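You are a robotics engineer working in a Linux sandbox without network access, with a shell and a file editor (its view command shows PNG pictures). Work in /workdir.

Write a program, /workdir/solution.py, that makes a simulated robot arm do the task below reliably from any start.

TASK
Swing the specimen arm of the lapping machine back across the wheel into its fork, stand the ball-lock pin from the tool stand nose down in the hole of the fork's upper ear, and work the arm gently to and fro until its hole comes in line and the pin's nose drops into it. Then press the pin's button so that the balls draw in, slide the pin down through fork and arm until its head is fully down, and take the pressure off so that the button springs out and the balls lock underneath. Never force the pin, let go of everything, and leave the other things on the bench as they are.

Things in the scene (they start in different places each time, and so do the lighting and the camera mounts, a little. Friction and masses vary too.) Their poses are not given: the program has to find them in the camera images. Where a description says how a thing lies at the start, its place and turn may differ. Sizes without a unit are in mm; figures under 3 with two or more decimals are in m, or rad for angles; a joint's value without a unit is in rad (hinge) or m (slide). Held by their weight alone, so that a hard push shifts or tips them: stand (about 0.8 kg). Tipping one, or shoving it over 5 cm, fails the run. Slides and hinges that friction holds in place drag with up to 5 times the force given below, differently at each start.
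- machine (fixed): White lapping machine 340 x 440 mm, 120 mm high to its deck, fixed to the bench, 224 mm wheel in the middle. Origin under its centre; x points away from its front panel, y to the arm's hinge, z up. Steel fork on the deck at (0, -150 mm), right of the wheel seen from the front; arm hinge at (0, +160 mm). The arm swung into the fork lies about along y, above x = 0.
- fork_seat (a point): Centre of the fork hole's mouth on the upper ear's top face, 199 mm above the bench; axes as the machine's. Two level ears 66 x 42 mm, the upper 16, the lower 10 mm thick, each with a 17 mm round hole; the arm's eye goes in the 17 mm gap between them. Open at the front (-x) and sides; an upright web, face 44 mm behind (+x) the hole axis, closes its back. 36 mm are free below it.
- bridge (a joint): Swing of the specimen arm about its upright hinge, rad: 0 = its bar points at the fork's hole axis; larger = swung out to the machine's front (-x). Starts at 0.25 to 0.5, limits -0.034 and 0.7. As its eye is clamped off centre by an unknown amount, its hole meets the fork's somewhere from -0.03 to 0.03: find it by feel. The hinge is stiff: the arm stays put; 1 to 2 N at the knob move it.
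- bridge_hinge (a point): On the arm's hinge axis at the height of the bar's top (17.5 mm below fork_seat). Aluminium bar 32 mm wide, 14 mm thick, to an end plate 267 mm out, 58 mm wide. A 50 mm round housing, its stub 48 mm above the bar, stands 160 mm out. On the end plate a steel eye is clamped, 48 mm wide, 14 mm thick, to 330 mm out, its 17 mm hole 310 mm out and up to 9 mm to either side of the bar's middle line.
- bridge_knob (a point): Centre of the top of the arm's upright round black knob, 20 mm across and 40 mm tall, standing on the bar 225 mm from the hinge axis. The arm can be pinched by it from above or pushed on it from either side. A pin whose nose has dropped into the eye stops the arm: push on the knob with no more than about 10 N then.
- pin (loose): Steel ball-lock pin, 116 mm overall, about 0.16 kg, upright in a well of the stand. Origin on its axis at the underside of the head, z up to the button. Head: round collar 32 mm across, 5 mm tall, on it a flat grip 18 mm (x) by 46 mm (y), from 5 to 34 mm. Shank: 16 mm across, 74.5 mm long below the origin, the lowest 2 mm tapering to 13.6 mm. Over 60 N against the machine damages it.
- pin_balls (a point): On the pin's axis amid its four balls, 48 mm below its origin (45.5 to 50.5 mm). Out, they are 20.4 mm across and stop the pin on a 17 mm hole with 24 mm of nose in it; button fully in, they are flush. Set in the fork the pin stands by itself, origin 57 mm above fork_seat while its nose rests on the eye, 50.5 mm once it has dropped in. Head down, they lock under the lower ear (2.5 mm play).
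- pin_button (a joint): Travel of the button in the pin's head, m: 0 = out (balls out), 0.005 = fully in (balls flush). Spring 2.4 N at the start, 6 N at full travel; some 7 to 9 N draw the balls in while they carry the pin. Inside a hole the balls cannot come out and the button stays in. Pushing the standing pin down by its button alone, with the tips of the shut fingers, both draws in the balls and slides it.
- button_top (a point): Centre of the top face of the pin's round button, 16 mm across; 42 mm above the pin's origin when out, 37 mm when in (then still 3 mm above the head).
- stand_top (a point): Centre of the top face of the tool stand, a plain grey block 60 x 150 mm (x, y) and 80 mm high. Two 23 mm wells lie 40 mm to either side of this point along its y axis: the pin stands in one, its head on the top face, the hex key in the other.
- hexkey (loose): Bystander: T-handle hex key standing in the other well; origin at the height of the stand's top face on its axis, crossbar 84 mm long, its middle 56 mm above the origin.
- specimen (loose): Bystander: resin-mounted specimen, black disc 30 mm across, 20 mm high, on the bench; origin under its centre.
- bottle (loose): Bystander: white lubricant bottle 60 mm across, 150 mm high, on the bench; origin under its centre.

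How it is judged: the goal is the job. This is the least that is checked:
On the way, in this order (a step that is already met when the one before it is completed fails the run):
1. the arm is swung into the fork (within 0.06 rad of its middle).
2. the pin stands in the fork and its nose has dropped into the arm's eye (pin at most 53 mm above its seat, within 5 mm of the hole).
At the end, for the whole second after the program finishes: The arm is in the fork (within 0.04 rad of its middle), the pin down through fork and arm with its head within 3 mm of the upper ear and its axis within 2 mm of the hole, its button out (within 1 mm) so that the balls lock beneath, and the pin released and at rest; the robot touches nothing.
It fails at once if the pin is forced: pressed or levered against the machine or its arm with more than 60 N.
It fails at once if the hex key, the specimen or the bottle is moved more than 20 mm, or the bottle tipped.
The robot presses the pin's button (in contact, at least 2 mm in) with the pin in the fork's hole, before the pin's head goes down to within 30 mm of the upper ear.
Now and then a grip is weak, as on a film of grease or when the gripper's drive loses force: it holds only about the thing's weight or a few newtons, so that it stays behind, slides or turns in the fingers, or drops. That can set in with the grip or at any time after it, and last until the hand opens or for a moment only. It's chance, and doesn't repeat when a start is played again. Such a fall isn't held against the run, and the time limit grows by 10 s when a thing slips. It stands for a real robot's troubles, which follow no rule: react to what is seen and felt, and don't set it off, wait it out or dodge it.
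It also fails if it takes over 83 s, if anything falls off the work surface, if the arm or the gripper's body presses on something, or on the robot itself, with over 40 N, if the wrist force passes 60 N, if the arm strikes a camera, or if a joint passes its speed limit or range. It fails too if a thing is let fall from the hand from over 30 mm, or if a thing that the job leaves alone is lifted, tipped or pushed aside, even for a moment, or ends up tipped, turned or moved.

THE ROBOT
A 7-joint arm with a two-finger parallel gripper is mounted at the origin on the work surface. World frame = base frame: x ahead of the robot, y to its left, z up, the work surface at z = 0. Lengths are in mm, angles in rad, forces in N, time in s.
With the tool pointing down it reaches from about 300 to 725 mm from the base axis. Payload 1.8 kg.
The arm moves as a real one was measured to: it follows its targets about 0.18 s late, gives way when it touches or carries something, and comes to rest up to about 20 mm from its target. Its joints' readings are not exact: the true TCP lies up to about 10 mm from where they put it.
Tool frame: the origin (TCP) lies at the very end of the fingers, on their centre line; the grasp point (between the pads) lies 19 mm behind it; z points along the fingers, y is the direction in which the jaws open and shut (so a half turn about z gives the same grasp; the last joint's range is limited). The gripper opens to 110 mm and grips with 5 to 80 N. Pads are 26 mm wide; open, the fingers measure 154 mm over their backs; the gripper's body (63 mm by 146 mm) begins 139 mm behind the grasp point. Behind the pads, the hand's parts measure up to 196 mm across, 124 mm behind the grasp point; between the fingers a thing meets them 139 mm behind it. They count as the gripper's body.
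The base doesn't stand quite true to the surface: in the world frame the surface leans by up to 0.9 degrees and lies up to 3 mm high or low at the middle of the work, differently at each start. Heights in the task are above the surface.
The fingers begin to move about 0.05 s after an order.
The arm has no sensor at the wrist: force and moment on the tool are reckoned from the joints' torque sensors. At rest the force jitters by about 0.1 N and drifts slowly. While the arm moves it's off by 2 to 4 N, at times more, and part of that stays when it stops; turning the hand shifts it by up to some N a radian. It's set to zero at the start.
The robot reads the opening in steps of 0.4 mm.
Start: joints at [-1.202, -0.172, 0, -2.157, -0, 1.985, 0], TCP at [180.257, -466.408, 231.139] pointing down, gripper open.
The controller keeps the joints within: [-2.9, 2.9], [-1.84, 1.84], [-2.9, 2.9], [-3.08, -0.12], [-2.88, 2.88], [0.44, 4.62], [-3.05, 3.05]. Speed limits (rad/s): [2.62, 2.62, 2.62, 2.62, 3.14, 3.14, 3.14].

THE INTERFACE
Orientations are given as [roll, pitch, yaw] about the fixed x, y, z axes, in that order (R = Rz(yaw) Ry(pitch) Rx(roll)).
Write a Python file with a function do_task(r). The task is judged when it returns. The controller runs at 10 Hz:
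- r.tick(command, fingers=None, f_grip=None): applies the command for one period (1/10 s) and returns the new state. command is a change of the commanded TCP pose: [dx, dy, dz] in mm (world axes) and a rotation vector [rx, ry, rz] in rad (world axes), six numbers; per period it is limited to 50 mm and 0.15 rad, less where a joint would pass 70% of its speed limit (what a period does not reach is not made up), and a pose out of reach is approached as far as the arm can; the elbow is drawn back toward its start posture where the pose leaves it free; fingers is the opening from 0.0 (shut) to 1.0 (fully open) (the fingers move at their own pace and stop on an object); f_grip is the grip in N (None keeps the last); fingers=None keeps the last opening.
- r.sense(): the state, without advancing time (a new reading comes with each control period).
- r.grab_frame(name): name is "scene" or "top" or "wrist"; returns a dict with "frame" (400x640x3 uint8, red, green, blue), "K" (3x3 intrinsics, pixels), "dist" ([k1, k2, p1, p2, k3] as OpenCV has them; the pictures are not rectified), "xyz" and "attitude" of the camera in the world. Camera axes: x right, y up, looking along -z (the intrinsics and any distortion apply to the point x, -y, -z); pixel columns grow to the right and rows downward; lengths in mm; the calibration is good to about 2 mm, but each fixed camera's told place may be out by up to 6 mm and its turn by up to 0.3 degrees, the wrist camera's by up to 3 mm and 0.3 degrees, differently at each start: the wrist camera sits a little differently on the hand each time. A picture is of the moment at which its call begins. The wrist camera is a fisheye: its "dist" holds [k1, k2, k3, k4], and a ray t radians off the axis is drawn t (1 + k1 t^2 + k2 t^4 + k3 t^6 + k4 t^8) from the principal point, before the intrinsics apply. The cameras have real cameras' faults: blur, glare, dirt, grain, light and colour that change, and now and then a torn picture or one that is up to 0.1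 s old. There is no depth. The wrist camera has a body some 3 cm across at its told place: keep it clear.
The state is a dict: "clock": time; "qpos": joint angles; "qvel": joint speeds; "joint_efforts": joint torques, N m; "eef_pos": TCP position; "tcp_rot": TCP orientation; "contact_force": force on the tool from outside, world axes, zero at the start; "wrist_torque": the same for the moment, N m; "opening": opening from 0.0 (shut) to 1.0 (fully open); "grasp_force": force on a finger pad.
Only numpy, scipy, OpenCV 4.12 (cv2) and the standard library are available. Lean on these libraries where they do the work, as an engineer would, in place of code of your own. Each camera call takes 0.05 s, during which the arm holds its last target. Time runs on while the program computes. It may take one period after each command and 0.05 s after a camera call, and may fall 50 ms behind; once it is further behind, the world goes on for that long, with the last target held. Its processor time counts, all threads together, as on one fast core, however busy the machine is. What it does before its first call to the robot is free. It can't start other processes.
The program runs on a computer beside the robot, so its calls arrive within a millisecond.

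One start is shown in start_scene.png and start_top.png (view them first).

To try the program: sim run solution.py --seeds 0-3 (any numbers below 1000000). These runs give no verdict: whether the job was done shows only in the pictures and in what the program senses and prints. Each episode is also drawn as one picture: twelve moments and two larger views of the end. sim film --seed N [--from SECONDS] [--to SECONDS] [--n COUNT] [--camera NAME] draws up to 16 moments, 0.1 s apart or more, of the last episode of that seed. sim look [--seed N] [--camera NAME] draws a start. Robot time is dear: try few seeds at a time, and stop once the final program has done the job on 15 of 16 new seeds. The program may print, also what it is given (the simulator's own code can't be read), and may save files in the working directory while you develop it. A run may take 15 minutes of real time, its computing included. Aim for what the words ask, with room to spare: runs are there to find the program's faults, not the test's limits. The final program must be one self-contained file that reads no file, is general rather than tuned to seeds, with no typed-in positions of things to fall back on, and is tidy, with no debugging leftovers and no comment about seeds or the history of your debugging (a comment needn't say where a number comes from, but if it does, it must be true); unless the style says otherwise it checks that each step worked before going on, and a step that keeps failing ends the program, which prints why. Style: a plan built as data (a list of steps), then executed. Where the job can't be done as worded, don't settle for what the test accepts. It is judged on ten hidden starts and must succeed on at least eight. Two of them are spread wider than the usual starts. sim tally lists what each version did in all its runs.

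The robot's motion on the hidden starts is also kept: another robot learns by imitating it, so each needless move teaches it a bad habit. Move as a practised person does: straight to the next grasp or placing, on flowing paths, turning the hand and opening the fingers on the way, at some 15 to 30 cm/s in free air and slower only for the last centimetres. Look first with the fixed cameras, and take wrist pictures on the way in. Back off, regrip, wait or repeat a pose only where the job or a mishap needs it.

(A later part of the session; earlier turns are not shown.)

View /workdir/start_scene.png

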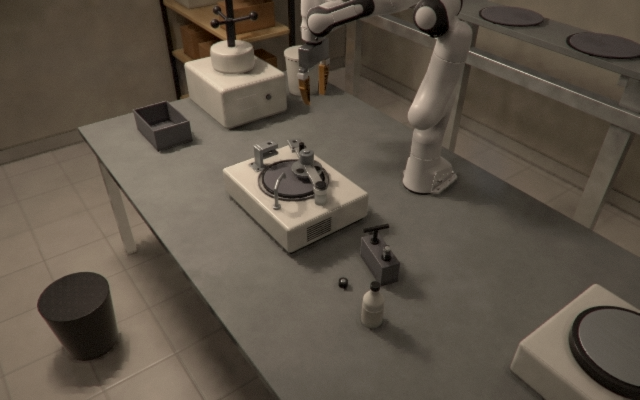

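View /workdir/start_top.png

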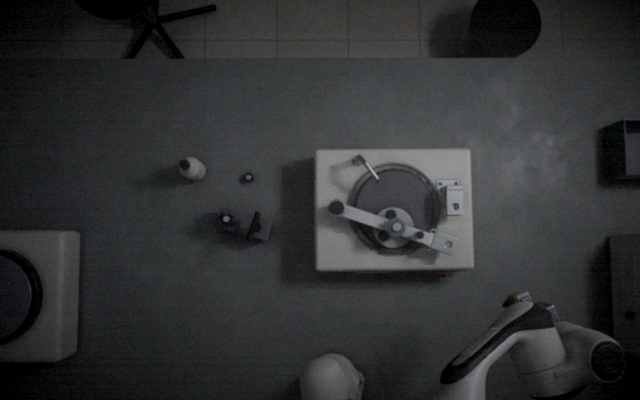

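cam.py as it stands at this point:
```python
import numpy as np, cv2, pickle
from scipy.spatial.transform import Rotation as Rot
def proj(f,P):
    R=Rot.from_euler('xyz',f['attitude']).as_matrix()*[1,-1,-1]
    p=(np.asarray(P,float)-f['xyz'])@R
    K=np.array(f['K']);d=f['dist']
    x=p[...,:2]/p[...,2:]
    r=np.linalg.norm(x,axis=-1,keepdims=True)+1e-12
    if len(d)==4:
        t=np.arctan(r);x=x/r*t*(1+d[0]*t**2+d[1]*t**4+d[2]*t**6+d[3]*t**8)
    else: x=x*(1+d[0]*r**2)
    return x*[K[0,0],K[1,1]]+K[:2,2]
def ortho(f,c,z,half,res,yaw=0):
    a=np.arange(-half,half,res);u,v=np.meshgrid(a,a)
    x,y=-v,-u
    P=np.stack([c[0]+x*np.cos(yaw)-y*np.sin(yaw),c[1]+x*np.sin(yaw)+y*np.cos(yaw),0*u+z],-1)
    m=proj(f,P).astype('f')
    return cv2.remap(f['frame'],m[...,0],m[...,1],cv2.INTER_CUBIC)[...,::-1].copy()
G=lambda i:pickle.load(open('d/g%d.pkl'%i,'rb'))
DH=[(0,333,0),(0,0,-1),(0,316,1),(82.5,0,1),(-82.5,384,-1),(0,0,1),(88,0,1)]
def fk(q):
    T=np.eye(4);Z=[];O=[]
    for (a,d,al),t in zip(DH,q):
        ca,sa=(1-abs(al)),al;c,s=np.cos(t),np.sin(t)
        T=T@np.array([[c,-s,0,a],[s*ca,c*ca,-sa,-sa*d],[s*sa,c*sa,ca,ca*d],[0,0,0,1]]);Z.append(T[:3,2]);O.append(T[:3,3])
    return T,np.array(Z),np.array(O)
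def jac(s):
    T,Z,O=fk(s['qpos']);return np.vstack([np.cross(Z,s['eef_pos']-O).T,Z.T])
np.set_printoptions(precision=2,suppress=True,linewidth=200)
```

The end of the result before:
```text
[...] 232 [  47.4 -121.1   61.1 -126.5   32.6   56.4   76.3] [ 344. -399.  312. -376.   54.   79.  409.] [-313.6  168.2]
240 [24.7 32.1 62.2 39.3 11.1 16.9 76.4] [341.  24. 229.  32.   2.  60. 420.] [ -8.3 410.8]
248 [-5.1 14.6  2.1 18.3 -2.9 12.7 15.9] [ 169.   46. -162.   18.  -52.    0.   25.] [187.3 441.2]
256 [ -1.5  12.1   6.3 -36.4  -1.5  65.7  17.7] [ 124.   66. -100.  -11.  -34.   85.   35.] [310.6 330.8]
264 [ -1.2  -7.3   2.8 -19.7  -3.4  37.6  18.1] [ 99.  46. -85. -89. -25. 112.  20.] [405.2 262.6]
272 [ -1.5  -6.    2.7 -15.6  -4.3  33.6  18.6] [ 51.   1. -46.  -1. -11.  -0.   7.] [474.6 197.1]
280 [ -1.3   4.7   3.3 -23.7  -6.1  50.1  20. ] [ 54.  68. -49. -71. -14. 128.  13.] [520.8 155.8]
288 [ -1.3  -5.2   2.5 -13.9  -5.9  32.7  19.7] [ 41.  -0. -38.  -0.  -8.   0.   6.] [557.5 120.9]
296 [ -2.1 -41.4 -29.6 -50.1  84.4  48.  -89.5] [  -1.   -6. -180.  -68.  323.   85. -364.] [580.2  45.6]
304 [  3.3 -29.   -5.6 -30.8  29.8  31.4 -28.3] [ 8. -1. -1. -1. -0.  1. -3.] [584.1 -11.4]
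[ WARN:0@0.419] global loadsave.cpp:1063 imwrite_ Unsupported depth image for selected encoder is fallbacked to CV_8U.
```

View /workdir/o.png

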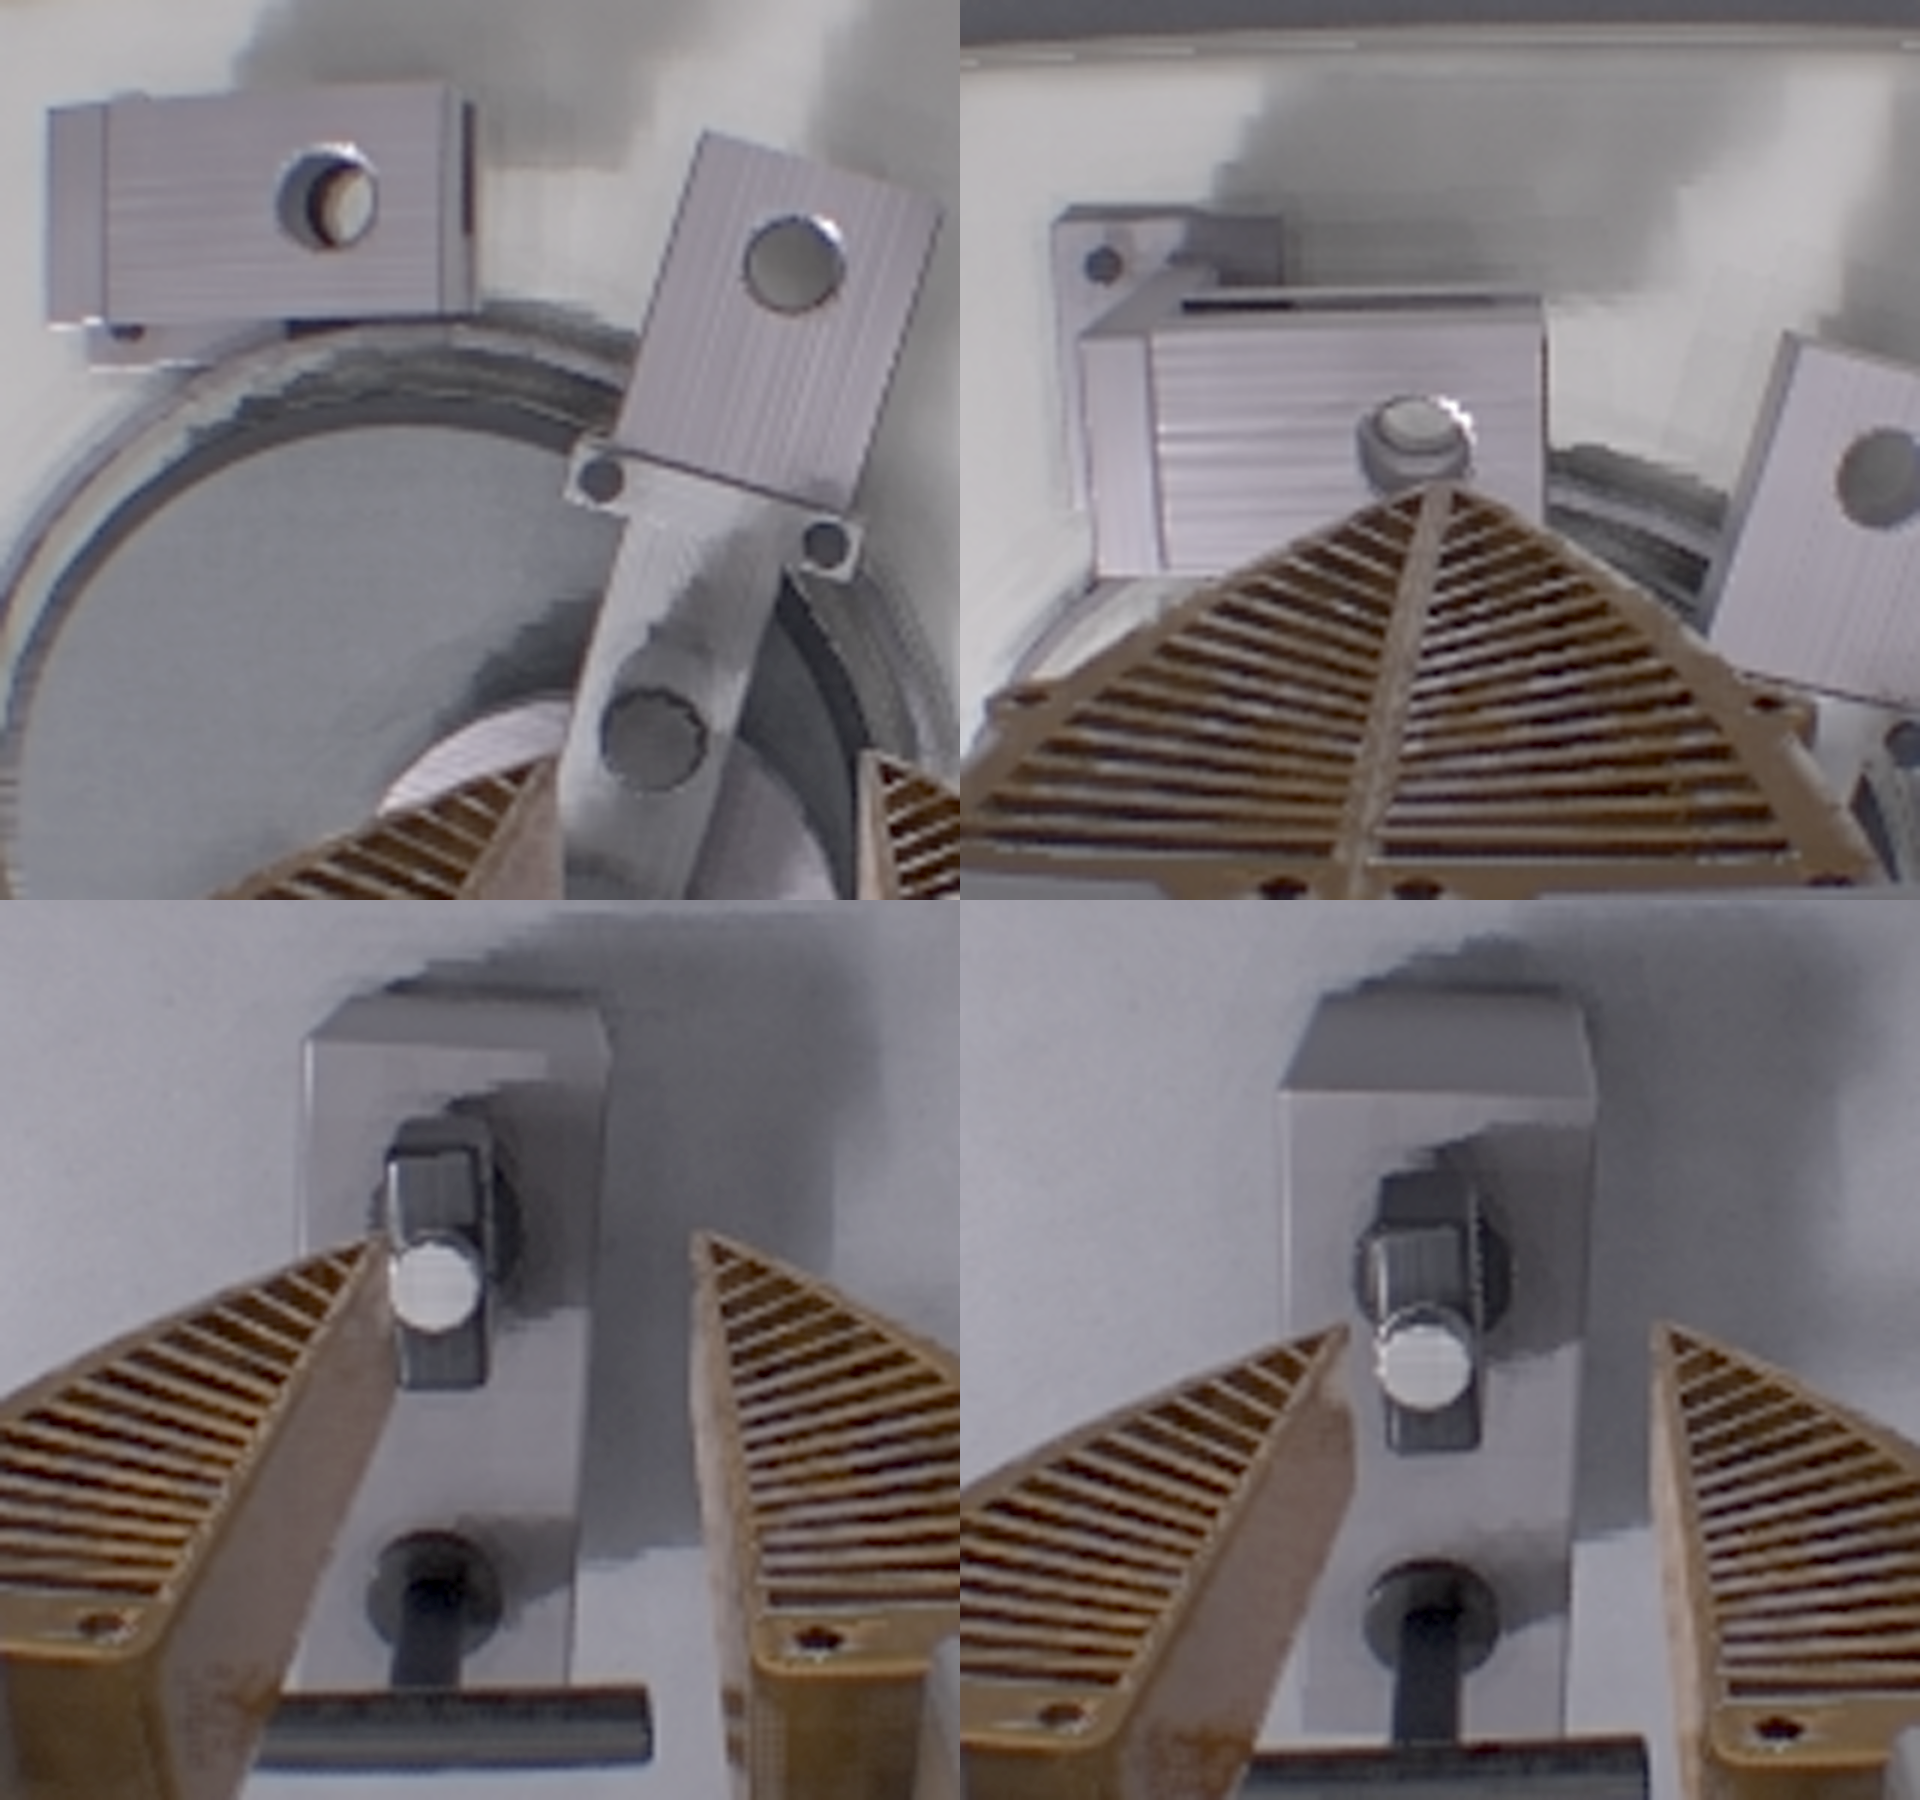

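```bash
cd /workdir; cat > idn.py <<'E'
from cam import *
from scipy.optimize import least_squares
L,F=pickle.load(open('d/ex.pkl','rb'))
Q0=np.array([-1.202,-0.172,0,-2.157,0,1.985,0])
def kin(q,l=348.3):
    T,Z,O=fk(q);p=T[:3,3]+l*T[:3,2];return p,T[:3,:3],np.vstack([np.cross(Z,p-O).T/1000,Z.T])
def ik(q,p,R,g):
    _,_,J=kin(q);q=q+g*(np.eye(7)-np.linalg.pinv(J)@J)@(Q0-q)
    for k in range(3):
        p1,R1,J=kin(q);q=q+np.linalg.pinv(J)@np.r_[(p-p1)/1000,Rot.from_matrix(R@R1.T).as_rotvec()]
    return q
if __name__=='__main__':
  Q=np.array([s['qpos'] for p,R,s in L]);V=np.array([s['qvel'] for p,R,s in L]);Acc=np.gradient(V,.1,axis=0)
  for off in (0,1):
   for g in (.06,.07,.08,.09):
    q=Q0.copy();QC=[]
    dR=Rot.from_matrix(kin(Q0)[1]).as_matrix()@Rot.from_euler('xyz',L[0][2]['tcp_rot']).as_matrix().T if off else np.eye(3)
    for p,R,s in L:q=ik(q,p+[0,0,1.5*off],R@(kin(Q0)[1].T@dR@kin(Q0)[1]),g);QC.append(q)
    E=np.array(QC)-Q
    Js=np.array([kin(q,107)[2] for q in Q])
    m=np.abs(V)>.008
    def res(x):
        Kx=np.r_[[x[0]]*3,[x[1]]*3];Kd=np.r_[[x[2]]*3,[x[3]]*3]
        t=np.einsum('nij,i,nik,nk->nj',Js,Kx,Js,E)+np.array([40,30,50,25,35,25,10])*E-np.einsum('nij,i,nik,nk->nj',Js,Kd,Js,V)-x[4:11]*V-x[11:18]*np.sign(V)-x[18:25]-x[25]*np.einsum('nij,nik,nk->nj',Js[:,:3],Js[:,:3],Acc)
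        return t[m]
    o=least_squares(res,np.r_[750,15,37,2,4,6,5,5,3,2,1,np.ones(7)*.5,np.zeros(7),3],loss='soft_l1',f_scale=.2)
    print(off,g,o.cost,np.median(abs(o.fun)),o.x)
E
python3 idn.py
```

```text
0 0.06 1006.5011483752489 2.159412509143987 [-85.42 -10.41  52.44  -1.73 -23.92  -0.47 -75.55   0.74  47.13   4.     6.43  -0.22  -0.3    2.61   1.79  -8.46  -1.65  -1.72 -16.89  -1.16  22.27  -1.67   6.58  -2.52  -1.77   2.39]
0 0.07 1014.6401513398157 2.1846455132603797 [-87.27  -9.81  53.32  -1.68 -26.01  -0.55 -79.8    0.58  48.14   4.08   6.56  -0.03  -0.32   3.08   1.81  -8.67  -1.69  -1.75 -16.71  -1.19  22.27  -1.7    6.75  -2.56  -1.81   2.21]
0 0.08 1020.6172345967263 2.176848470565094 [-88.23  -9.63  54.56  -1.69 -27.98  -0.64 -83.66   0.43  48.52   4.13   6.66   0.13  -0.34   3.46   1.85  -8.82  -1.74  -1.78 -16.58  -1.19  22.23  -1.73   6.86  -2.62  -1.83   2.17]
0 0.09 1024.9999526167542 2.1253995181208793 [-89.44  -9.44  55.4   -1.68 -29.68  -0.68 -87.12   0.31  48.61   4.2    6.74   0.25  -0.37   3.79   1.88  -8.93  -1.79  -1.81 -16.48  -1.18  22.19  -1.77   6.97  -2.67  -1.86   2.26]
1 0.06 1006.294414907035 2.1953385162758745 [-82.36 -11.15  53.22  -1.88 -23.92  -0.68 -75.75   0.75  46.65   3.89   6.46  -0.23  -0.26   2.6    1.79  -8.39  -1.73  -1.74 -16.94  -1.16  22.33  -1.68   6.51  -2.67  -1.77   2.47]
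1 0.07 1014.4730426435972 2.211375959933378 [-84.38 -10.5   54.01  -1.83 -25.98  -0.75 -80.01   0.6   47.69   3.97   6.59  -0.04  -0.29   3.08   1.81  -8.6   -1.76  -1.77 -16.76  -1.18  22.33  -1.71   6.68  -2.71  -1.8    2.26]
1 0.08 1020.4855152563343 2.1653562397122825 [-85.36 -10.3   55.19  -1.84 -27.94  -0.82 -83.86   0.44  48.07   4.03   6.69   0.11  -0.31   3.46   1.84  -8.75  -1.82  -1.81 -16.63  -1.19  22.29  -1.74   6.8   -2.77  -1.83   2.21]
1 0.09 1024.8987175513603 2.123247234224878 [-86.76 -10.07  56.01  -1.82 -29.63  -0.86 -87.35   0.33  48.2    4.1    6.77   0.24  -0.34   3.8    1.87  -8.87  -1.86  -1.83 -16.53  -1.18  22.24  -1.78   6.9   -2.81  -1.85   2.28]
```

```bash
cd /workdir; cat > idn2.py <<'E'
from idn import *
Q=np.array([s['qpos'] for p,R,s in L]);V=np.array([s['qvel'] for p,R,s in L]);Acc=np.gradient(V,.1,axis=0)
for off in (0,1):
    dR=Rot.from_euler('xyz',L[0][2]['tcp_rot']).as_matrix().T@kin(Q0)[1] if off else np.eye(3)
    QC=np.array([ik(s['qpos'],p+[0,0,1.5*off],R@dR,0) for p,R,s in L])
    E=QC-Q
    Js=np.array([kin(q,107)[2] for q in Q]);N=np.array([np.linalg.svd(J)[2][-1] for J in Js]);N*=np.sign(N[:,2:3])
    m=np.abs(V)>.008
    def res(x,full=False):
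        Kx=np.r_[[x[0]]*3,[x[1]]*3];Kd=np.r_[[x[2]]*3,[x[3]]*3]
        K=np.einsum('nij,i,nik->njk',Js,Kx,Js)+np.diag([40,30,50,25,35,25,10])
        t=np.einsum('njk,nk->nj',K,E)-np.einsum('nij,i,nik,nk->nj',Js,Kd,Js,V)-x[4:11]*V-x[11:18]*np.sign(V)-x[18:25]-x[25]*np.einsum('nij,nik,nk->nj',Js[:,:3],Js[:,:3],Acc)
        kn=np.einsum('njk,nk->nj',K,N)*m;a=-(kn*t).sum(1)/((kn*kn).sum(1)+1)
        if full:return a
        return np.r_[(t+kn*a[:,None])[m],x[18:25]*.5,(x[4:11]-[4,6,5,5,3,2,1])*.1]
    o=least_squares(res,np.r_[750,15,37,2,4,6,5,5,3,2,1,np.ones(7)*.5,np.zeros(7),3],loss='soft_l1',f_scale=.2)
    print(off,o.cost,np.median(abs(o.fun)),o.x)
a=res(o.x,1);QC+=N*a[:,None]
for i in list(range(0,70,2))+list(range(220,270,3)):print(i,QC[i,[0,2]]*1000,Q[i,[0,2]]*1000,1000*(QC[i]-QC[i-1])@N[i],1000*(Q0-QC[i])@N[i])
E
python3 idn2.py
```

```text
0 11.20923131720738 0.049765566533308075 [67.34  0.87  0.47  0.15 11.    7.7  12.24  7.07  6.13  4.    1.65  0.29  0.66  0.42  0.7   0.56  0.7   0.24 -0.26 -0.39  0.35  0.15  0.32 -0.01 -0.01  3.74]
1 11.291173697544355 0.04952788391976831 [57.61  0.53 -1.19  0.13 11.03  7.72 12.27  7.04  5.99  3.97  1.63  0.28  0.66  0.39  0.68  0.57  0.68  0.23 -0.21 -0.46  0.37  0.25  0.24 -0.08  0.01  3.53]
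0 [-1200.41     2.45] [-1202.    -0.] 1425.7128217734062 0.00018364772751887533
2 [-1193.79    26.04] [-1201.99     1.27] 7.626744661636202 -7.62795263096034
4 [-1174.97    63.95] [-1194.22    18.97] -0.4718806088833858 -13.225123784279091
6 [-1142.13   110.76] [-1168.1     56.67] -1.554796029956866 -9.107928962450021
8 [-1098.97   165.25] [-1130.85   106.31] -4.402562006893602 6.240795632503652
10 [-1048.65   223.77] [-1085.75   162.73] -9.022459368037948 32.30524987190836
12 [-994.46  280.99] [-1034.15   222.44] -14.098892071937193 67.05794719478352
14 [-938.21  329.93] [-978.6   279.73] -20.190675564714923 111.70841291597858
16 [-884.83  367.13] [-923.07  329.31] -24.33033000469824 160.31149637916374
18 [-837.97  388.96] [-872.32  365.75] -24.023711722577495 208.04230548786978
20 [-792.48  384.76] [-826.13  383.87] -26.426381006161566 260.56270462722915
22 [-773.02  372.99] [-791.25  384.92] -1.2288300709203466 277.7058734103816
24 [-728.48  335.84] [-767.06  370.58] -33.07568174569837 331.80532878136495
26 [-696.95  309.34] [-738.58  341.99] -20.194583643099644 371.4417002237985
28 [-671.61  288.  ] [-709.79  317.16] -17.772254519089213 404.7025905823944
30 [-650.53  271.38] [-677.44  290.7 ] -11.446268845397158 431.61324424922435
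32 [-623.34  255.94] [-657.4   275.21] -17.729940860166906 462.33380463647245
34 [-596.83  243.38] [-633.1   261.03] -14.821292871267719 485.9913188049185
36 [-574.77  231.56] [-607.86  249.59] -13.399251202609088 505.2193704685143
38 [-555.85  215.75] [-584.67  237.33] -13.049703676589317 526.1343149956573
40 [-538.17  200.05] [-565.27  221.33] -12.452177152049565 550.4052990814648
42 [-522.88  186.52] [-548.21  205.21] -10.050050716195214 572.146046551099
44 [-509.2   174.41] [-532.44  191.14] -9.857605080870703 591.607023732227
46 [-500.2   163.27] [-514.92  175.74] -5.480885760481967 607.111376783482
48 [-497.76  140.73] [-506.05  163.64] -11.149014963506948 625.5767354760965
50 [-501.58  115.92] [-503.22  142.1 ] -6.381730888683763 625.2537862860737
52 [-502.67   91.01] [-503.22  114.65] -7.668707615992281 599.0528209036288
54 [-502.56   74.58] [-503.22   89.39] -4.323607332283234 552.741271569278
56 [-503.73   73.13] [-503.22   73.91] 2.20438228720189 505.6845417930137
58 [-491.26   61.01] [-503.19   71.27] -18.506640142131758 505.59708488761754
60 [-502.12   71.56] [-502.94   71.26] -0.37461531017047045 489.64447284956776
62 [-494.53   64.18] [-500.41   69.3 ] -4.3316614722122155 500.2342291695247
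64 [-491.14   61.28] [-496.01   64.95] -1.032626177220743 504.6821857516508
66 [-486.97   58.05] [-493.01   62.32] -3.094780373960299 509.95340214140526
68 [-483.59   55.57] [-489.42   59.56] -1.923321224294762 514.1216612125
220 [-489.41  -43.51] [-487.68  -43.2 ] 0.25893632397938693 516.6392652950964
223 [-493.63   12.67] [-487.7   -30.11] 12.02417843633341 472.64923164523026
226 [-441.16   63.55] [-469.91   17.25] -5.827362996575398 502.89571785257874
229 [-360.58  136.35] [-405.64   82.56] -4.9188640065142435 592.6677394179799
232 [-254.53  227.02] [-313.63  168.2 ] -12.151611878013636 702.0848172740093
235 [-133.64  322.59] [-200.66  265.23] -19.39342873465448 805.5369813203064
238 [-16.41 405.05] [-80.98 359.02] -28.306542122116046 893.5143504221878
241 [ 77.43 461.5 ] [ 24.82 431.62] -28.646706364575063 967.5160445935396
244 [162.57 457.82] [113.7  462.85] -31.91437088045545 1024.8496964012368
247 [211.53 419.64] [170.51 455.55] -36.446472750055285 1046.16390222826
250 [266.83 371.24] [220.2  408.37] -21.171944769316504 1107.168138937596
253 [309.14 334.06] [267.81 367.09] -19.166205727426725 1158.5855730328055
256 [346.58 305.45] [310.59 330.75] -20.45455431671251 1196.9983216950504
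259 [384.52 279.4 ] [349.13 302.69] -15.693621815936087 1212.0690193759006
262 [414.67 256.49] [384.48 278.98] -13.737300517374626 1210.9870939123134
265 [441.77 230.86] [414.84 253.9 ] -12.41503847896649 1226.5180574243002
268 [465.46 208.36] [441.34 228.74] -10.622731093672597 1258.8266043264382
```

```bash
cd /workdir; cat > idn3.py <<'E'
from idn import *
Q=np.array([s['qpos'] for p,R,s in L]);V=np.array([s['qvel'] for p,R,s in L])
QC=np.array([ik(s['qpos'],p+[0,0,1.5],R@Rot.from_euler('xyz',L[0][2]['tcp_rot']).as_matrix().T@kin(Q0)[1],0) for p,R,s in L])
Js=np.array([kin(q,107)[2] for q in Q]);Jt=np.array([kin(q)[2] for q in Q]);N=np.array([np.linalg.svd(J)[2][-1] for J in Js]);N*=np.sign(N[:,2:3])
Acc=np.gradient(V,.1,axis=0);E=QC-Q;m=np.abs(V)>.008
for kx,kr in [(0,0),(100,3),(200,8),(400,15),(750,15),(1500,30)]:
    K=np.einsum('nij,i,nik->njk',Js,np.r_[[kx]*3,[kr]*3],Js)+np.diag([40,30,50,25,35,25,10])
    sc=np.einsum('njj->nj',K)
    def res(x):
        Kd=np.r_[[x[2]]*3,[x[3]]*3]
        t=np.einsum('njk,nk->nj',K,E-x[0]*V)-np.einsum('nij,i,nik,nk->nj',Js,Kd,Js,V)-x[4:11]*V-x[11:18]*np.sign(V)-x[18:25]-x[25]*np.einsum('nij,nik,nk->nj',Js[:,:3],Js[:,:3],Acc)
        kn=np.einsum('njk,nk->nj',K,N)*m;a=-(kn*t).sum(1)/((kn*kn).sum(1)+1)
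        return np.r_[((t+kn*a[:,None])/sc*100)[m],x[18:25]*.5,(x[4:11]-[4,6,5,5,3,2,1])*.1]
    o=least_squares(res,np.r_[0,15,37,2,4,6,5,5,3,2,1,np.ones(7)*.5,np.zeros(7),3],loss='soft_l1',f_scale=.2)
    print(kx,kr,round(o.cost,1),np.median(abs(o.fun)).round(3),o.x)
    if kx in(400,750):
        T=np.einsum('njk,nk->nj',K,E)
        for i in range(64,202,6):print(i,T[i],V[i]*1000//1)
E
python3 idn3.py
```

```text
0 0 66.3 0.157 [  0.12 -20.5  -11.75   0.13   6.56   3.96   6.75   3.9    2.01   0.85   0.38   0.21   0.59   0.28   0.6    0.52   0.71   0.22  -0.07  -0.31   0.15   0.17   0.18  -0.09   0.03   2.3 ]
100 3 35.8 0.106 [  0.12 -89.06  -5.83   0.35   6.4    4.45   6.19   4.15   2.1    0.99   0.47   0.31   0.69   0.46   0.73   0.57   0.71   0.26   0.08  -0.53   0.05   0.33   0.18  -0.06   0.04   4.31]
200 8 24.2 0.086 [   0.11 -275.37    1.55    0.76    6.07    4.88    5.8     4.4     2.14    1.17    0.56    0.38    0.83    0.6     0.81    0.64    0.76    0.34    0.22   -0.77   -0.08    0.49    0.2    -0.01
    0.06    6.29]
400 15 18.0 0.078 [  0.09 -42.3   24.     1.57   5.47   5.76   4.77   4.81   2.54   1.75   0.79   0.54   1.07   0.8    1.04   0.71   0.82   0.44   0.35  -1.22  -0.21   0.84   0.24   0.06   0.07  10.09]
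64 [ 0.26 -0.67  0.26  1.89 -0.42 -0.76 -0.37] [ 12.   0. -13.  -2.  -3.   1.   1.]
70 [ 0.29 -0.08  0.31  1.97 -0.42 -0.75 -0.31] [ 16.  10. -11.  14.  -1.  -2.   0.]
76 [ 0.3  -0.14  0.32  2.01 -0.42 -0.75 -0.24] [ 13.  14. -12.  17.  -1.  -1.  -1.]
82 [ 0.19 -0.33  0.22  1.88 -0.44 -0.78 -0.2 ] [ 10.   5. -10.   4.   0.  -1.  -1.]
88 [ 0.11 -0.76  0.12  1.57 -0.44 -0.79 -0.23] [  6.  -1. -10.  -2.   1.  -2.  -1.]
94 [ 0.11 -1.27  0.11  1.24 -0.43 -0.79 -0.28] [ 5.  0. -8. -1. -1. -2. -2.]
100 [ 0.16 -1.7   0.16  0.98 -0.42 -0.78 -0.33] [ 2. -1. -8. -1. -1. -4.  0.]
106 [ 0.42 -1.82  0.44  0.91 -0.38 -0.78 -0.3 ] [ 7.  0.  0.  0.  0. -2. -1.]
112 [ 0.4  -2.06  0.42  0.77 -0.35 -0.78 -0.18] [ 8.  0.  0.  0. -1. -2. -1.]
118 [ 0.39 -2.29  0.43  0.63 -0.32 -0.78 -0.06] [ 7.  0. -1.  0. -1. -1.  0.]
124 [ 0.05 -2.3   0.07  0.64 -0.36 -0.76 -0.02] [ 3.  1. -4.  0. -1. -2.  1.]
130 [-0.03 -2.08 -0.02  0.81 -0.41 -0.72 -0.13] [-1. -1. -7. -1.  0. -1. -2.]
136 [-0.07 -1.87 -0.08  0.98 -0.44 -0.69 -0.24] [-1. -2. -7.  0. -1.  0.  0.]
142 [ 0.1  -1.76  0.1   1.07 -0.42 -0.67 -0.31] [ 0.  0.  0.  1.  0. -1. -1.]
148 [ 0.1  -2.31  0.1   1.7  -0.42 -0.74 -0.31] [ 0. -1.  1.  1. -1.  0.  0.]
154 [ 0.1  -2.69  0.1   2.13 -0.42 -0.79 -0.31] [ -1.   0.   0.  14.  -1. -13.  -1.]
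160 [ 0.1  -2.6   0.1   1.99 -0.42 -0.77 -0.31] [ -1.   0.  -1.  10.   0. -12.   0.]
166 [ 0.1  -2.15  0.1   1.46 -0.42 -0.73 -0.31] [-2. -1.  0. -3. -1.  0. -1.]
172 [ 0.1  -1.48  0.1   0.69 -0.42 -0.65 -0.31] [ 1.  0.  0. -1. -2. -1.  0.]
178 [ 0.09 -0.82  0.1  -0.07 -0.42 -0.57 -0.31] [ 0.  1. -2.  1.  0. -2.  0.]
184 [ 0.09 -0.4   0.09 -0.54 -0.42 -0.49 -0.31] [-1.  0. -1. -2.  0.  0.  0.]
190 [ 0.09  3.15  0.1  -4.02 -0.43  1.19 -0.3 ] [  -1.   36.   -1. -178.   -2.  205.    0.]
196 [ 0.13 -1.    0.13  0.12 -0.42  0.93 -0.31] [-1.  2. -2. -2. -2.  6.  0.]
750 15 20.8 0.081 [ 0.07 56.63 74.82  1.93  4.72  6.89  2.73  5.37  3.32  2.12  1.03  0.9   1.43  1.04  1.61  0.67  0.73  0.44  0.3  -1.87 -0.14  1.43  0.22  0.16  0.07 16.44]
64 [ 0.25 -1.71  0.25  3.04 -0.42 -0.48 -0.37] [ 12.   0. -13.  -2.  -3.   1.   1.]
70 [ 0.34 -0.81  0.35  3.08 -0.41 -0.42 -0.31] [ 16.  10. -11.  14.  -1.  -2.   0.]
76 [ 0.38 -0.91  0.4   3.15 -0.41 -0.42 -0.24] [ 13.  14. -12.  17.  -1.  -1.  -1.]
82 [ 0.22 -1.18  0.24  2.97 -0.43 -0.48 -0.2 ] [ 10.   5. -10.   4.   0.  -1.  -1.]
88 [ 0.06 -1.78  0.07  2.56 -0.44 -0.58 -0.23] [  6.  -1. -10.  -2.   1.  -2.  -1.]
94 [ 0.04 -2.49  0.04  2.15 -0.44 -0.67 -0.28] [ 5.  0. -8. -1. -1. -2. -2.]
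100 [ 0.1  -3.1   0.1   1.83 -0.43 -0.73 -0.33] [ 2. -1. -8. -1. -1. -4.  0.]
106 [ 0.58 -3.27  0.6   1.73 -0.36 -0.75 -0.3 ] [ 7.  0.  0.  0.  0. -2. -1.]
112 [ 0.58 -3.6   0.61  1.56 -0.32 -0.79 -0.18] [ 8.  0.  0.  0. -1. -2. -1.]
118 [ 0.64 -3.92  0.67  1.38 -0.29 -0.83 -0.06] [ 7.  0. -1.  0. -1. -1.  0.]
124 [ 0.05 -3.93  0.07  1.4  -0.35 -0.81 -0.02] [ 3.  1. -4.  0. -1. -2.  1.]
130 [-0.13 -3.63 -0.12  1.62 -0.42 -0.73 -0.13] [-1. -1. -7. -1.  0. -1. -2.]
136 [-0.26 -3.33 -0.26  1.84 -0.47 -0.64 -0.24] [-1. -2. -7.  0. -1.  0.  0.]
142 [ 0.01 -3.18  0.01  1.95 -0.43 -0.6  -0.31] [ 0.  0.  0.  1.  0. -1. -1.]
148 [ 0.01 -4.21  0.01  3.01 -0.43 -0.59 -0.31] [ 0. -1.  1.  1. -1.  0.  0.]
154 [ 0.02 -4.92  0.01  3.72 -0.43 -0.59 -0.31] [ -1.   0.   0.  14.  -1. -13.  -1.]
160 [ 0.01 -4.73  0.01  3.49 -0.43 -0.6  -0.31] [ -1.   0.  -1.  10.   0. -12.   0.]
166 [ 0.01 -3.89  0.01  2.61 -0.43 -0.62 -0.31] [-2. -1.  0. -3. -1.  0. -1.]
172 [ 0.01 -2.65  0.    1.34 -0.43 -0.64 -0.31] [ 1.  0.  0. -1. -2. -1.  0.]
178 [ 0.   -1.41  0.    0.07 -0.43 -0.65 -0.31] [ 0.  1. -2.  1.  0. -2.  0.]
184 [ 0.   -0.64  0.   -0.71 -0.43 -0.63 -0.31] [-1.  0. -1. -2.  0.  0.  0.]
190 [-0.    6.17  0.01 -6.73 -0.45  0.68 -0.3 ] [  -1.   36.   -1. -178.   -2.  205.    0.]
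196 [ 0.06 -1.31  0.07  0.26 -0.43  0.92 -0.31] [-1.  2. -2. -2. -2.  6.  0.]
1500 30 23.3 0.085 [  0.06 -86.1  177.2    4.09   3.88   8.36   2.     5.96   3.44   2.12   1.26   1.54   2.42   1.07   2.66   0.81   0.72   0.65   0.24  -3.46  -0.43   2.73   0.31   0.46   0.12  30.37]
```

```bash
cd /workdir; cat > fake.py <<'E'
from idn import *
KQ=np.array([40,30,50,25,35,25,10.]);KX=np.r_[[400.]*3,[15.]*3]
class Fake:
    def __init__(s,fs=1,q=Q0,mass=5,lag=.05,load=2.2):
        s.q=q.copy();s.v=np.zeros(7);s.qc=q.copy();s.qf=q.copy();s.p,s.R,_=kin(q);s.t=0;s.f=fs*np.array([.5,1.07,.7,1.04,.7,.82,.43]);s.mass=mass;s.lag=lag;s.load=load
    def sense(s):
        p,R,_=kin(s.q);return dict(clock=s.t,qpos=s.q.copy(),qvel=s.v+np.random.randn(7)*.001,eef_pos=p,tcp_rot=Rot.from_matrix(R).as_euler('xyz'),contact_force=np.zeros(3),wrist_torque=np.zeros(3),opening=1,grasp_force=0)
    def tick(s,c,fingers=None,f_grip=None):
        s.p=s.p+c[:3];s.R=Rot.from_rotvec(c[3:]).as_matrix()@s.R
        q0=s.qc.copy();q=q0.copy();q[2]*=.92;s.qc=ik(q,s.p,s.R,0)
        J=kin(s.q,107)[2];K=J.T*KX@J+np.diag(KQ);D=J.T*np.r_[[37]*3,[2]*3]@J+np.diag([5,6,5,5,3,2,1]);M=s.mass*J[:3].T@J[:3]+np.diag([.5,.5,.4,.3,.1,.1,.06])
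        h=.01;A=M+h*D+h*h*K;g=-s.load*J[2]
        for i in range(10):
            s.qf+=(q0+(s.qc-q0)*(i+1)/10-s.qf)*h/(s.lag+h)
            b=M@s.v+h*(K@(s.qf-s.q)+g);v=s.v.copy()
            for it in range(6):
                for j in range(7):
                    r=b[j]-A[j]@v+A[j,j]*v[j];v[j]=np.sign(r)*max(abs(r)-h*s.f[j],0)/A[j,j]
            s.v=v;s.q=s.q+h*v
        s.t+=.1;return s.sense()
if __name__=='__main__':
  for mass,lag in[(5,.03),(5,.05),(5,.07),(3,.07),(8,.07)]:
    r=Fake(mass=mass,lag=lag);pp=L[0][2]['eef_pos'];RR=Rot.from_euler('xyz',L[0][2]['tcp_rot']).as_matrix();E=[]
    for p,R,s in L:
        o=r.tick(np.r_[p-pp,Rot.from_matrix(R@RR.T).as_rotvec()]);pp,RR=p,R;E.append(o['eef_pos']-s['eef_pos'])
    E=np.array(E);print(mass,lag,E.std(0),E.mean(0),E[64:184].std(0))
  print(np.diff([s['clock'] for p,R,s in L])[25:35])
E
python3 fake.py
```

```text
5 0.03 [1.93 3.29 1.42] [-1.    3.27  0.04] [0.11 0.11 0.12]
5 0.05 [1.19 1.88 0.96] [-1.11  2.78  0.11] [0.1  0.08 0.11]
5 0.07 [0.61 0.96 0.81] [-1.22  2.28  0.17] [0.1  0.05 0.1 ]
3 0.07 [0.73 1.19 1.06] [-1.15  2.31  0.24] [0.13 0.06 0.11]
8 0.07 [0.74 0.97 0.79] [-1.32  2.24  0.01] [0.07 0.07 0.1 ]
[0.1  0.1  0.1  0.1  0.15 0.1  0.1  0.1  0.1  0.1 ]
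```

```bash
cd /workdir; cat > tune.py <<'E'
import os;os.environ['OMP_NUM_THREADS']='1';os.environ['OPENBLAS_NUM_THREADS']='1'
from fake import *
FR=np.array([.5,1.07,.7,1.04,.7,.82,.43])
def trial(x,seed,show=False):
    kp,ki,dl,kz,fs,ds=x
    rng=np.random.default_rng(seed);R=Rot.from_euler('xyz',[np.pi,.15,-1.6]).as_matrix()
    a=np.array([450,100,330.]);b=np.array([rng.uniform(450,620),-200,290]);q=Q0.copy();q[0]=.2;q[6]=1.8
    for i in range(4):q=ik(q,a,R,0)
    r=Fake(fs=rng.uniform(.7,1.35,7),q=q,lag=.075,mass=6,load=rng.uniform(0,4));s=r.sense()
    sm=lambda n:[(lambda u:u**3*(10-15*u+6*u*u))((i+1)/n) for i in range(n)]
    c=b+[rng.normal()*2,rng.normal()*2,-25];d=c+[rng.normal()*2,rng.normal()*2,0]
    ref=[a+(b-a)*u for u in sm(18)]+[b+(c-b)*u for u in sm(8)]+[c]*6+[c+(d-c)*u for u in sm(3)]+[d]*8
    prev=a;I=np.zeros(6);z=np.zeros(7);e=np.zeros(6);E=[]
    for p in ref:
        J=kin(s['qpos'])[2];Jf=kin(s['qpos'],107)[2];Ji=np.linalg.pinv(J);K=Jf.T*KX@Jf+np.diag(KQ);D=Jf.T*np.r_[[37]*3,[2]*3]@Jf+np.diag([5,6,5,5,3,2,1])
        v=Ji@np.r_[(p-prev)/100,0,0,0];vn=s['qvel']-Ji@J@s['qvel'];v+=vn*(np.linalg.norm(vn)>.005)
        z=np.clip(z+(v*.1+kz*Ji@e)/(dl*1e-3),-1,1)
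        I+=ki*e/(1+(np.linalg.norm(p-prev)/5)**2)
        u=J@np.linalg.solve(K,ds*D@v+fs*FR*z+2.2*Jf[2])+I+kp*e
        s=r.tick(np.r_[p+u[:3]*1000-r.p,Rot.from_matrix(Rot.from_rotvec(u[3:]).as_matrix()@R@r.R.T).as_rotvec()])
        e=np.r_[(p*.25+prev*.75-s['eef_pos'])/1000,(Rot.from_matrix(R)*Rot.from_euler('xyz',s['tcp_rot']).inv()).as_rotvec()];prev=p
        E.append(np.r_[e[:3]*1000+np.cross(e[3:],[0,0,-85]),e[3:]*100])
    E=np.array(E)
    if show:print(E[14::2])
    return np.sqrt((E[24:]**2).sum(1).mean()+.02*(E[:24]**2).sum(1).mean())
def cost(x):return np.mean([trial(np.exp(x),i) for i in range(6)])
if __name__=='__main__':
    from multiprocessing import Pool
    m=np.log([.3,.2,.7,.3,.9,1]);sd=np.array([.7,.5,.7,.7,.2,.15])
    with Pool(4) as P:
        for g in range(7):
            X=m+sd*np.random.randn(32,6);c=np.array(P.map(cost,X));b=X[np.argsort(c)[:7]];m=b.mean(0);sd=.5*sd+.5*b.std(0);print(c.min(),np.exp(m))
    trial(np.exp(m),11,1);trial(np.exp(m),12,1)
E
time python3 tune.py
```

```text
2.5758817204332924 [0.27 0.14 0.58 0.31 0.97 0.94]
2.371378594285114 [0.27 0.13 0.48 0.49 1.05 0.94]
2.32002842593926 [0.31 0.11 0.28 0.7  0.98 0.88]
2.2163462174951083 [0.29 0.08 0.26 1.   1.02 0.86]
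2.2390709082295666 [0.29 0.09 0.39 1.18 1.05 0.86]
2.151148617162899 [0.29 0.08 0.3  1.35 1.05 0.86]
2.092770551654866 [0.23 0.09 0.3  1.49 1.05 0.86]
[[ 2.37  7.84  2.19  0.81 -0.51 -0.13]
 [ 0.02  7.69  3.3   0.55 -0.36  0.27]
 [ 2.45  1.42  2.93 -0.11 -0.89  0.32]
 [ 1.7  -3.23  0.11 -0.3  -0.69 -0.18]
 [-1.95 -0.97 -0.96  0.14  0.39 -0.42]
 [ 1.04 -0.62  3.42 -0.   -0.25 -0.08]
 [ 3.73 -2.06  4.32 -0.26 -0.91 -0.05]
 [ 1.32 -1.2   0.44 -0.11 -0.37 -0.26]
 [-1.18  0.24 -1.42  0.16  0.23 -0.21]
 [-1.47  0.52 -0.24  0.28  0.28  0.06]
 [ 1.14 -0.45  1.84 -0.06 -0.36  0.09]
 [ 1.74 -1.3   1.23 -0.23 -0.47 -0.27]
 [-0.74  0.09 -0.21  0.08  0.09 -0.17]
 [-0.91  0.22 -0.03  0.14  0.12  0.14]
 [ 1.78 -1.02  0.74 -0.17 -0.38 -0.03]]
[[ 1.17  5.85  2.82  0.24 -0.42  0.04]
 [-0.52  6.53  3.65  0.16 -0.47  0.28]
 [ 0.23  2.63  2.38  0.14 -0.46  0.25]
 [ 1.6  -4.1  -1.37 -0.39 -0.39 -0.12]
 [ 1.35 -3.86 -2.75 -0.3   0.01 -0.29]
 [ 1.78 -0.77  2.27 -0.02 -0.36 -0.28]
 [ 2.12 -1.39  4.62 -0.33 -0.94 -0.01]
 [ 0.09 -1.4   1.55 -0.18 -0.35 -0.  ]
 [-0.56 -0.66 -1.4   0.    0.23 -0.3 ]
 [ 0.45 -0.34 -0.65  0.05  0.09 -0.25]
 [ 1.08 -2.21  1.   -0.07 -0.16  0.04]
 [-1.06  0.09  1.17 -0.11  0.07 -0.11]
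 [-1.19  0.63  0.79 -0.03  0.12 -0.13]
 [-0.39 -0.07 -0.09  0.12  0.11  0.09]
 [ 0.04 -0.43 -0.28  0.09  0.11 -0.02]]

real	0m39.274s
user	2m26.212s
sys	0m0.140s
```

```bash
cd /workdir; python3 - <<'E'
s=open('tune.py').read()
a=s.index("    prev=a;");b=s.index("    E=np.array(E)")
s=s[:a]+'''    prev=a;I=np.zeros(7);z=np.zeros(7);e=np.zeros(6);e0=e;E=[];vp=np.zeros(7);ex=a.copy()
    for p in ref:
        J=kin(s['qpos'])[2];Jf=kin(s['qpos'],107)[2];Jn=kin(s['qpos'],433)[2];Ji=np.linalg.pinv(J);K=Jf.T*KX@Jf+np.diag(KQ);D=Jf.T*np.r_[[37]*3,[2]*3]@Jf+np.diag([5,6,5,5,3,2,1])
        M=6*Jf[:3].T@Jf[:3]+np.diag([.5,.5,.4,.3,.1,.1,.06])
        v=Ji@np.r_[(p-prev)/100,0,0,0];acc=(v-vp)*10;vp=v.copy();vn=s['qvel']-Ji@J@s['qvel'];v+=vn*(np.linalg.norm(vn)>.005)
        ep=e+kd*(e-e0);e0=e
        rot=ep[3:]*max(0,1-dr*1e-3/(np.linalg.norm(ep[3:])+1e-9))
        eq=np.linalg.pinv(Jn)[:,3:]@rot*.5
        eq[:4]+=np.linalg.pinv(Jn[:3,:4])@ep[:3]
        eq=np.sign(eq)*np.maximum(abs(eq)-dz*1e-3,0)
        z=np.clip(z+(v*.1/dl+kz*eq)*1e3,-1,1)
        I+=ki*eq/(1+(np.linalg.norm(p-prev)/vi)**2)
        u=J@(np.linalg.solve(K,ds*D@v+ms*M@acc+fs*FR*z+2.2*Jf[2])+I+kp*eq)
        s=r.tick(np.r_[p+u[:3]*1000-r.p,Rot.from_matrix(Rot.from_rotvec(u[3:]).as_matrix()@R@r.R.T).as_rotvec()])
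        ex+=(p*w+prev*(1-w)-ex)*al
        e=np.r_[(ex-s['eef_pos'])/1000,(Rot.from_matrix(R)*Rot.from_euler('xyz',s['tcp_rot']).inv()).as_rotvec()];prev=p
        e[:3]+=np.cross(e[3:],[0,0,-.085])
        E.append(np.r_[e[:3]*1000+(p-ex)*(len(E)>=26),e[3:]*40])
'''+s[b:]
s=s.replace("kp,ki,dl,kz,fs,ds=x","kp,ki,dl,kz,fs,ds,ms,kd,dr,dz,vi,w,al=x").replace("uniform(.7,1.35,7)","uniform(.8,1.2,7)").replace("uniform(0,4)","uniform(1.5,3)")
s=s.replace("np.log([.3,.2,.7,.3,.9,1]);sd=np.array([.7,.5,.7,.7,.2,.15])","np.log([.3,.2,.5,.2,.9,1,.7,.7,8,.3,5,.5,.7]);sd=np.array([.6,.4,.6,.6,.12,.1,.4,.6,.4,.5,.5,.25,.15])").replace("randn(32,6)","randn(40,13)").replace("range(7):\n            X","range(14):\n            X")
open('tune.py','w').write(s)
E
time python3 tune.py
```

```text
1.1962362587847222 [0.25 0.18 0.51 0.38 0.94 0.91 0.86 0.97 7.17 0.41 4.18 0.46 0.75]
1.2291009884465753 [0.21 0.17 0.49 0.56 0.95 0.91 0.95 1.03 7.72 0.27 3.75 0.46 0.78]
1.2033120402653925 [0.32 0.18 0.56 0.56 0.97 0.88 1.11 0.9  8.64 0.32 3.6  0.43 0.78]
1.1135777908897657 [0.34 0.14 0.46 0.66 0.97 0.87 1.13 1.1  7.46 0.36 3.61 0.43 0.78]
1.0998257059924124 [0.34 0.14 0.48 0.74 0.97 0.83 1.02 1.18 7.   0.35 3.69 0.4  0.79]
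1.0795073932399444 [0.3  0.17 0.36 0.95 0.98 0.79 1.02 1.33 6.4  0.26 4.01 0.38 0.8 ]
1.0439620862270707 [0.29 0.15 0.41 1.21 0.97 0.81 1.06 1.37 6.5  0.2  3.99 0.35 0.79]
1.012625215769481 [0.28 0.15 0.33 1.22 0.97 0.79 1.08 1.28 6.16 0.17 3.48 0.33 0.79]
0.9935481471976838 [0.26 0.14 0.32 1.29 0.97 0.76 1.08 1.43 6.03 0.18 3.1  0.31 0.79]
0.9638538005522118 [0.3  0.15 0.27 1.23 0.97 0.74 1.07 1.6  6.07 0.18 3.5  0.3  0.78]
0.949473510386151 [0.32 0.15 0.27 1.28 0.97 0.74 1.07 1.63 6.03 0.19 3.65 0.29 0.77]
0.9241777356586743 [0.31 0.14 0.25 1.31 0.96 0.74 1.04 1.59 6.27 0.15 3.7  0.29 0.77]
0.9129144013589214 [0.29 0.14 0.23 1.32 0.96 0.72 1.08 1.6  6.39 0.13 4.13 0.27 0.77]
0.9071342935927177 [0.3  0.14 0.22 1.33 0.96 0.71 1.07 1.68 6.59 0.13 4.65 0.27 0.77]
[[ 1.97  0.81  0.27  0.11 -0.18 -0.06]
 [ 1.05 -0.69  0.3   0.08 -0.18 -0.12]
 [ 0.78 -0.83  0.28  0.08 -0.18 -0.11]
 [ 0.24  0.17 -0.28  0.07 -0.11 -0.11]
 [-0.76  1.58  1.74  0.08 -0.04 -0.1 ]
 [-0.11  0.96  2.58  0.04 -0.04 -0.12]
 [-0.15  0.72  0.16  0.07  0.07 -0.11]
 [-0.13  0.93  0.01  0.12  0.06 -0.1 ]
 [ 0.03  0.55  0.22  0.12  0.04 -0.11]
 [ 1.01  0.21  0.44  0.08 -0.04 -0.13]
 [ 0.51  0.66  0.3   0.09 -0.04 -0.14]
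 [ 0.12 -0.02  0.15  0.08 -0.02 -0.13]
 [ 0.21  0.27  0.11  0.08 -0.01 -0.11]
 [ 0.18  0.33  0.05  0.1  -0.01 -0.14]
 [ 0.29  0.09  0.02  0.1  -0.03 -0.15]]
[[ 0.01 -0.79  0.93  0.01 -0.02 -0.03]
 [-0.58 -0.9   0.61 -0.01  0.01 -0.01]
 [-0.33 -0.64  0.49 -0.01  0.02 -0.01]
 [ 0.75 -1.44 -0.94 -0.1  -0.02 -0.06]
 [ 0.84 -0.25  0.64 -0.1  -0.09 -0.05]
 [ 0.5  -0.26  1.9  -0.11 -0.08 -0.06]
 [ 0.45 -0.42  0.12 -0.12 -0.02 -0.05]
 [ 0.48 -0.16  0.09 -0.1  -0.02 -0.04]
 [ 0.39 -0.2   0.21 -0.09 -0.04 -0.05]
 [ 0.35 -0.69  0.26 -0.07 -0.04 -0.04]
 [ 0.02 -0.59  0.18 -0.02  0.   -0.02]
 [-0.19  0.55  0.18 -0.03  0.03 -0.02]
 [-0.41 -0.16  0.03 -0.05  0.05 -0.04]
 [-0.02 -0.01 -0.06 -0.05  0.06 -0.02]
 [ 0.05  0.15 -0.06 -0.04  0.05 -0.02]]

real	1m58.607s
user	6m35.721s
sys	0m0.270s
```

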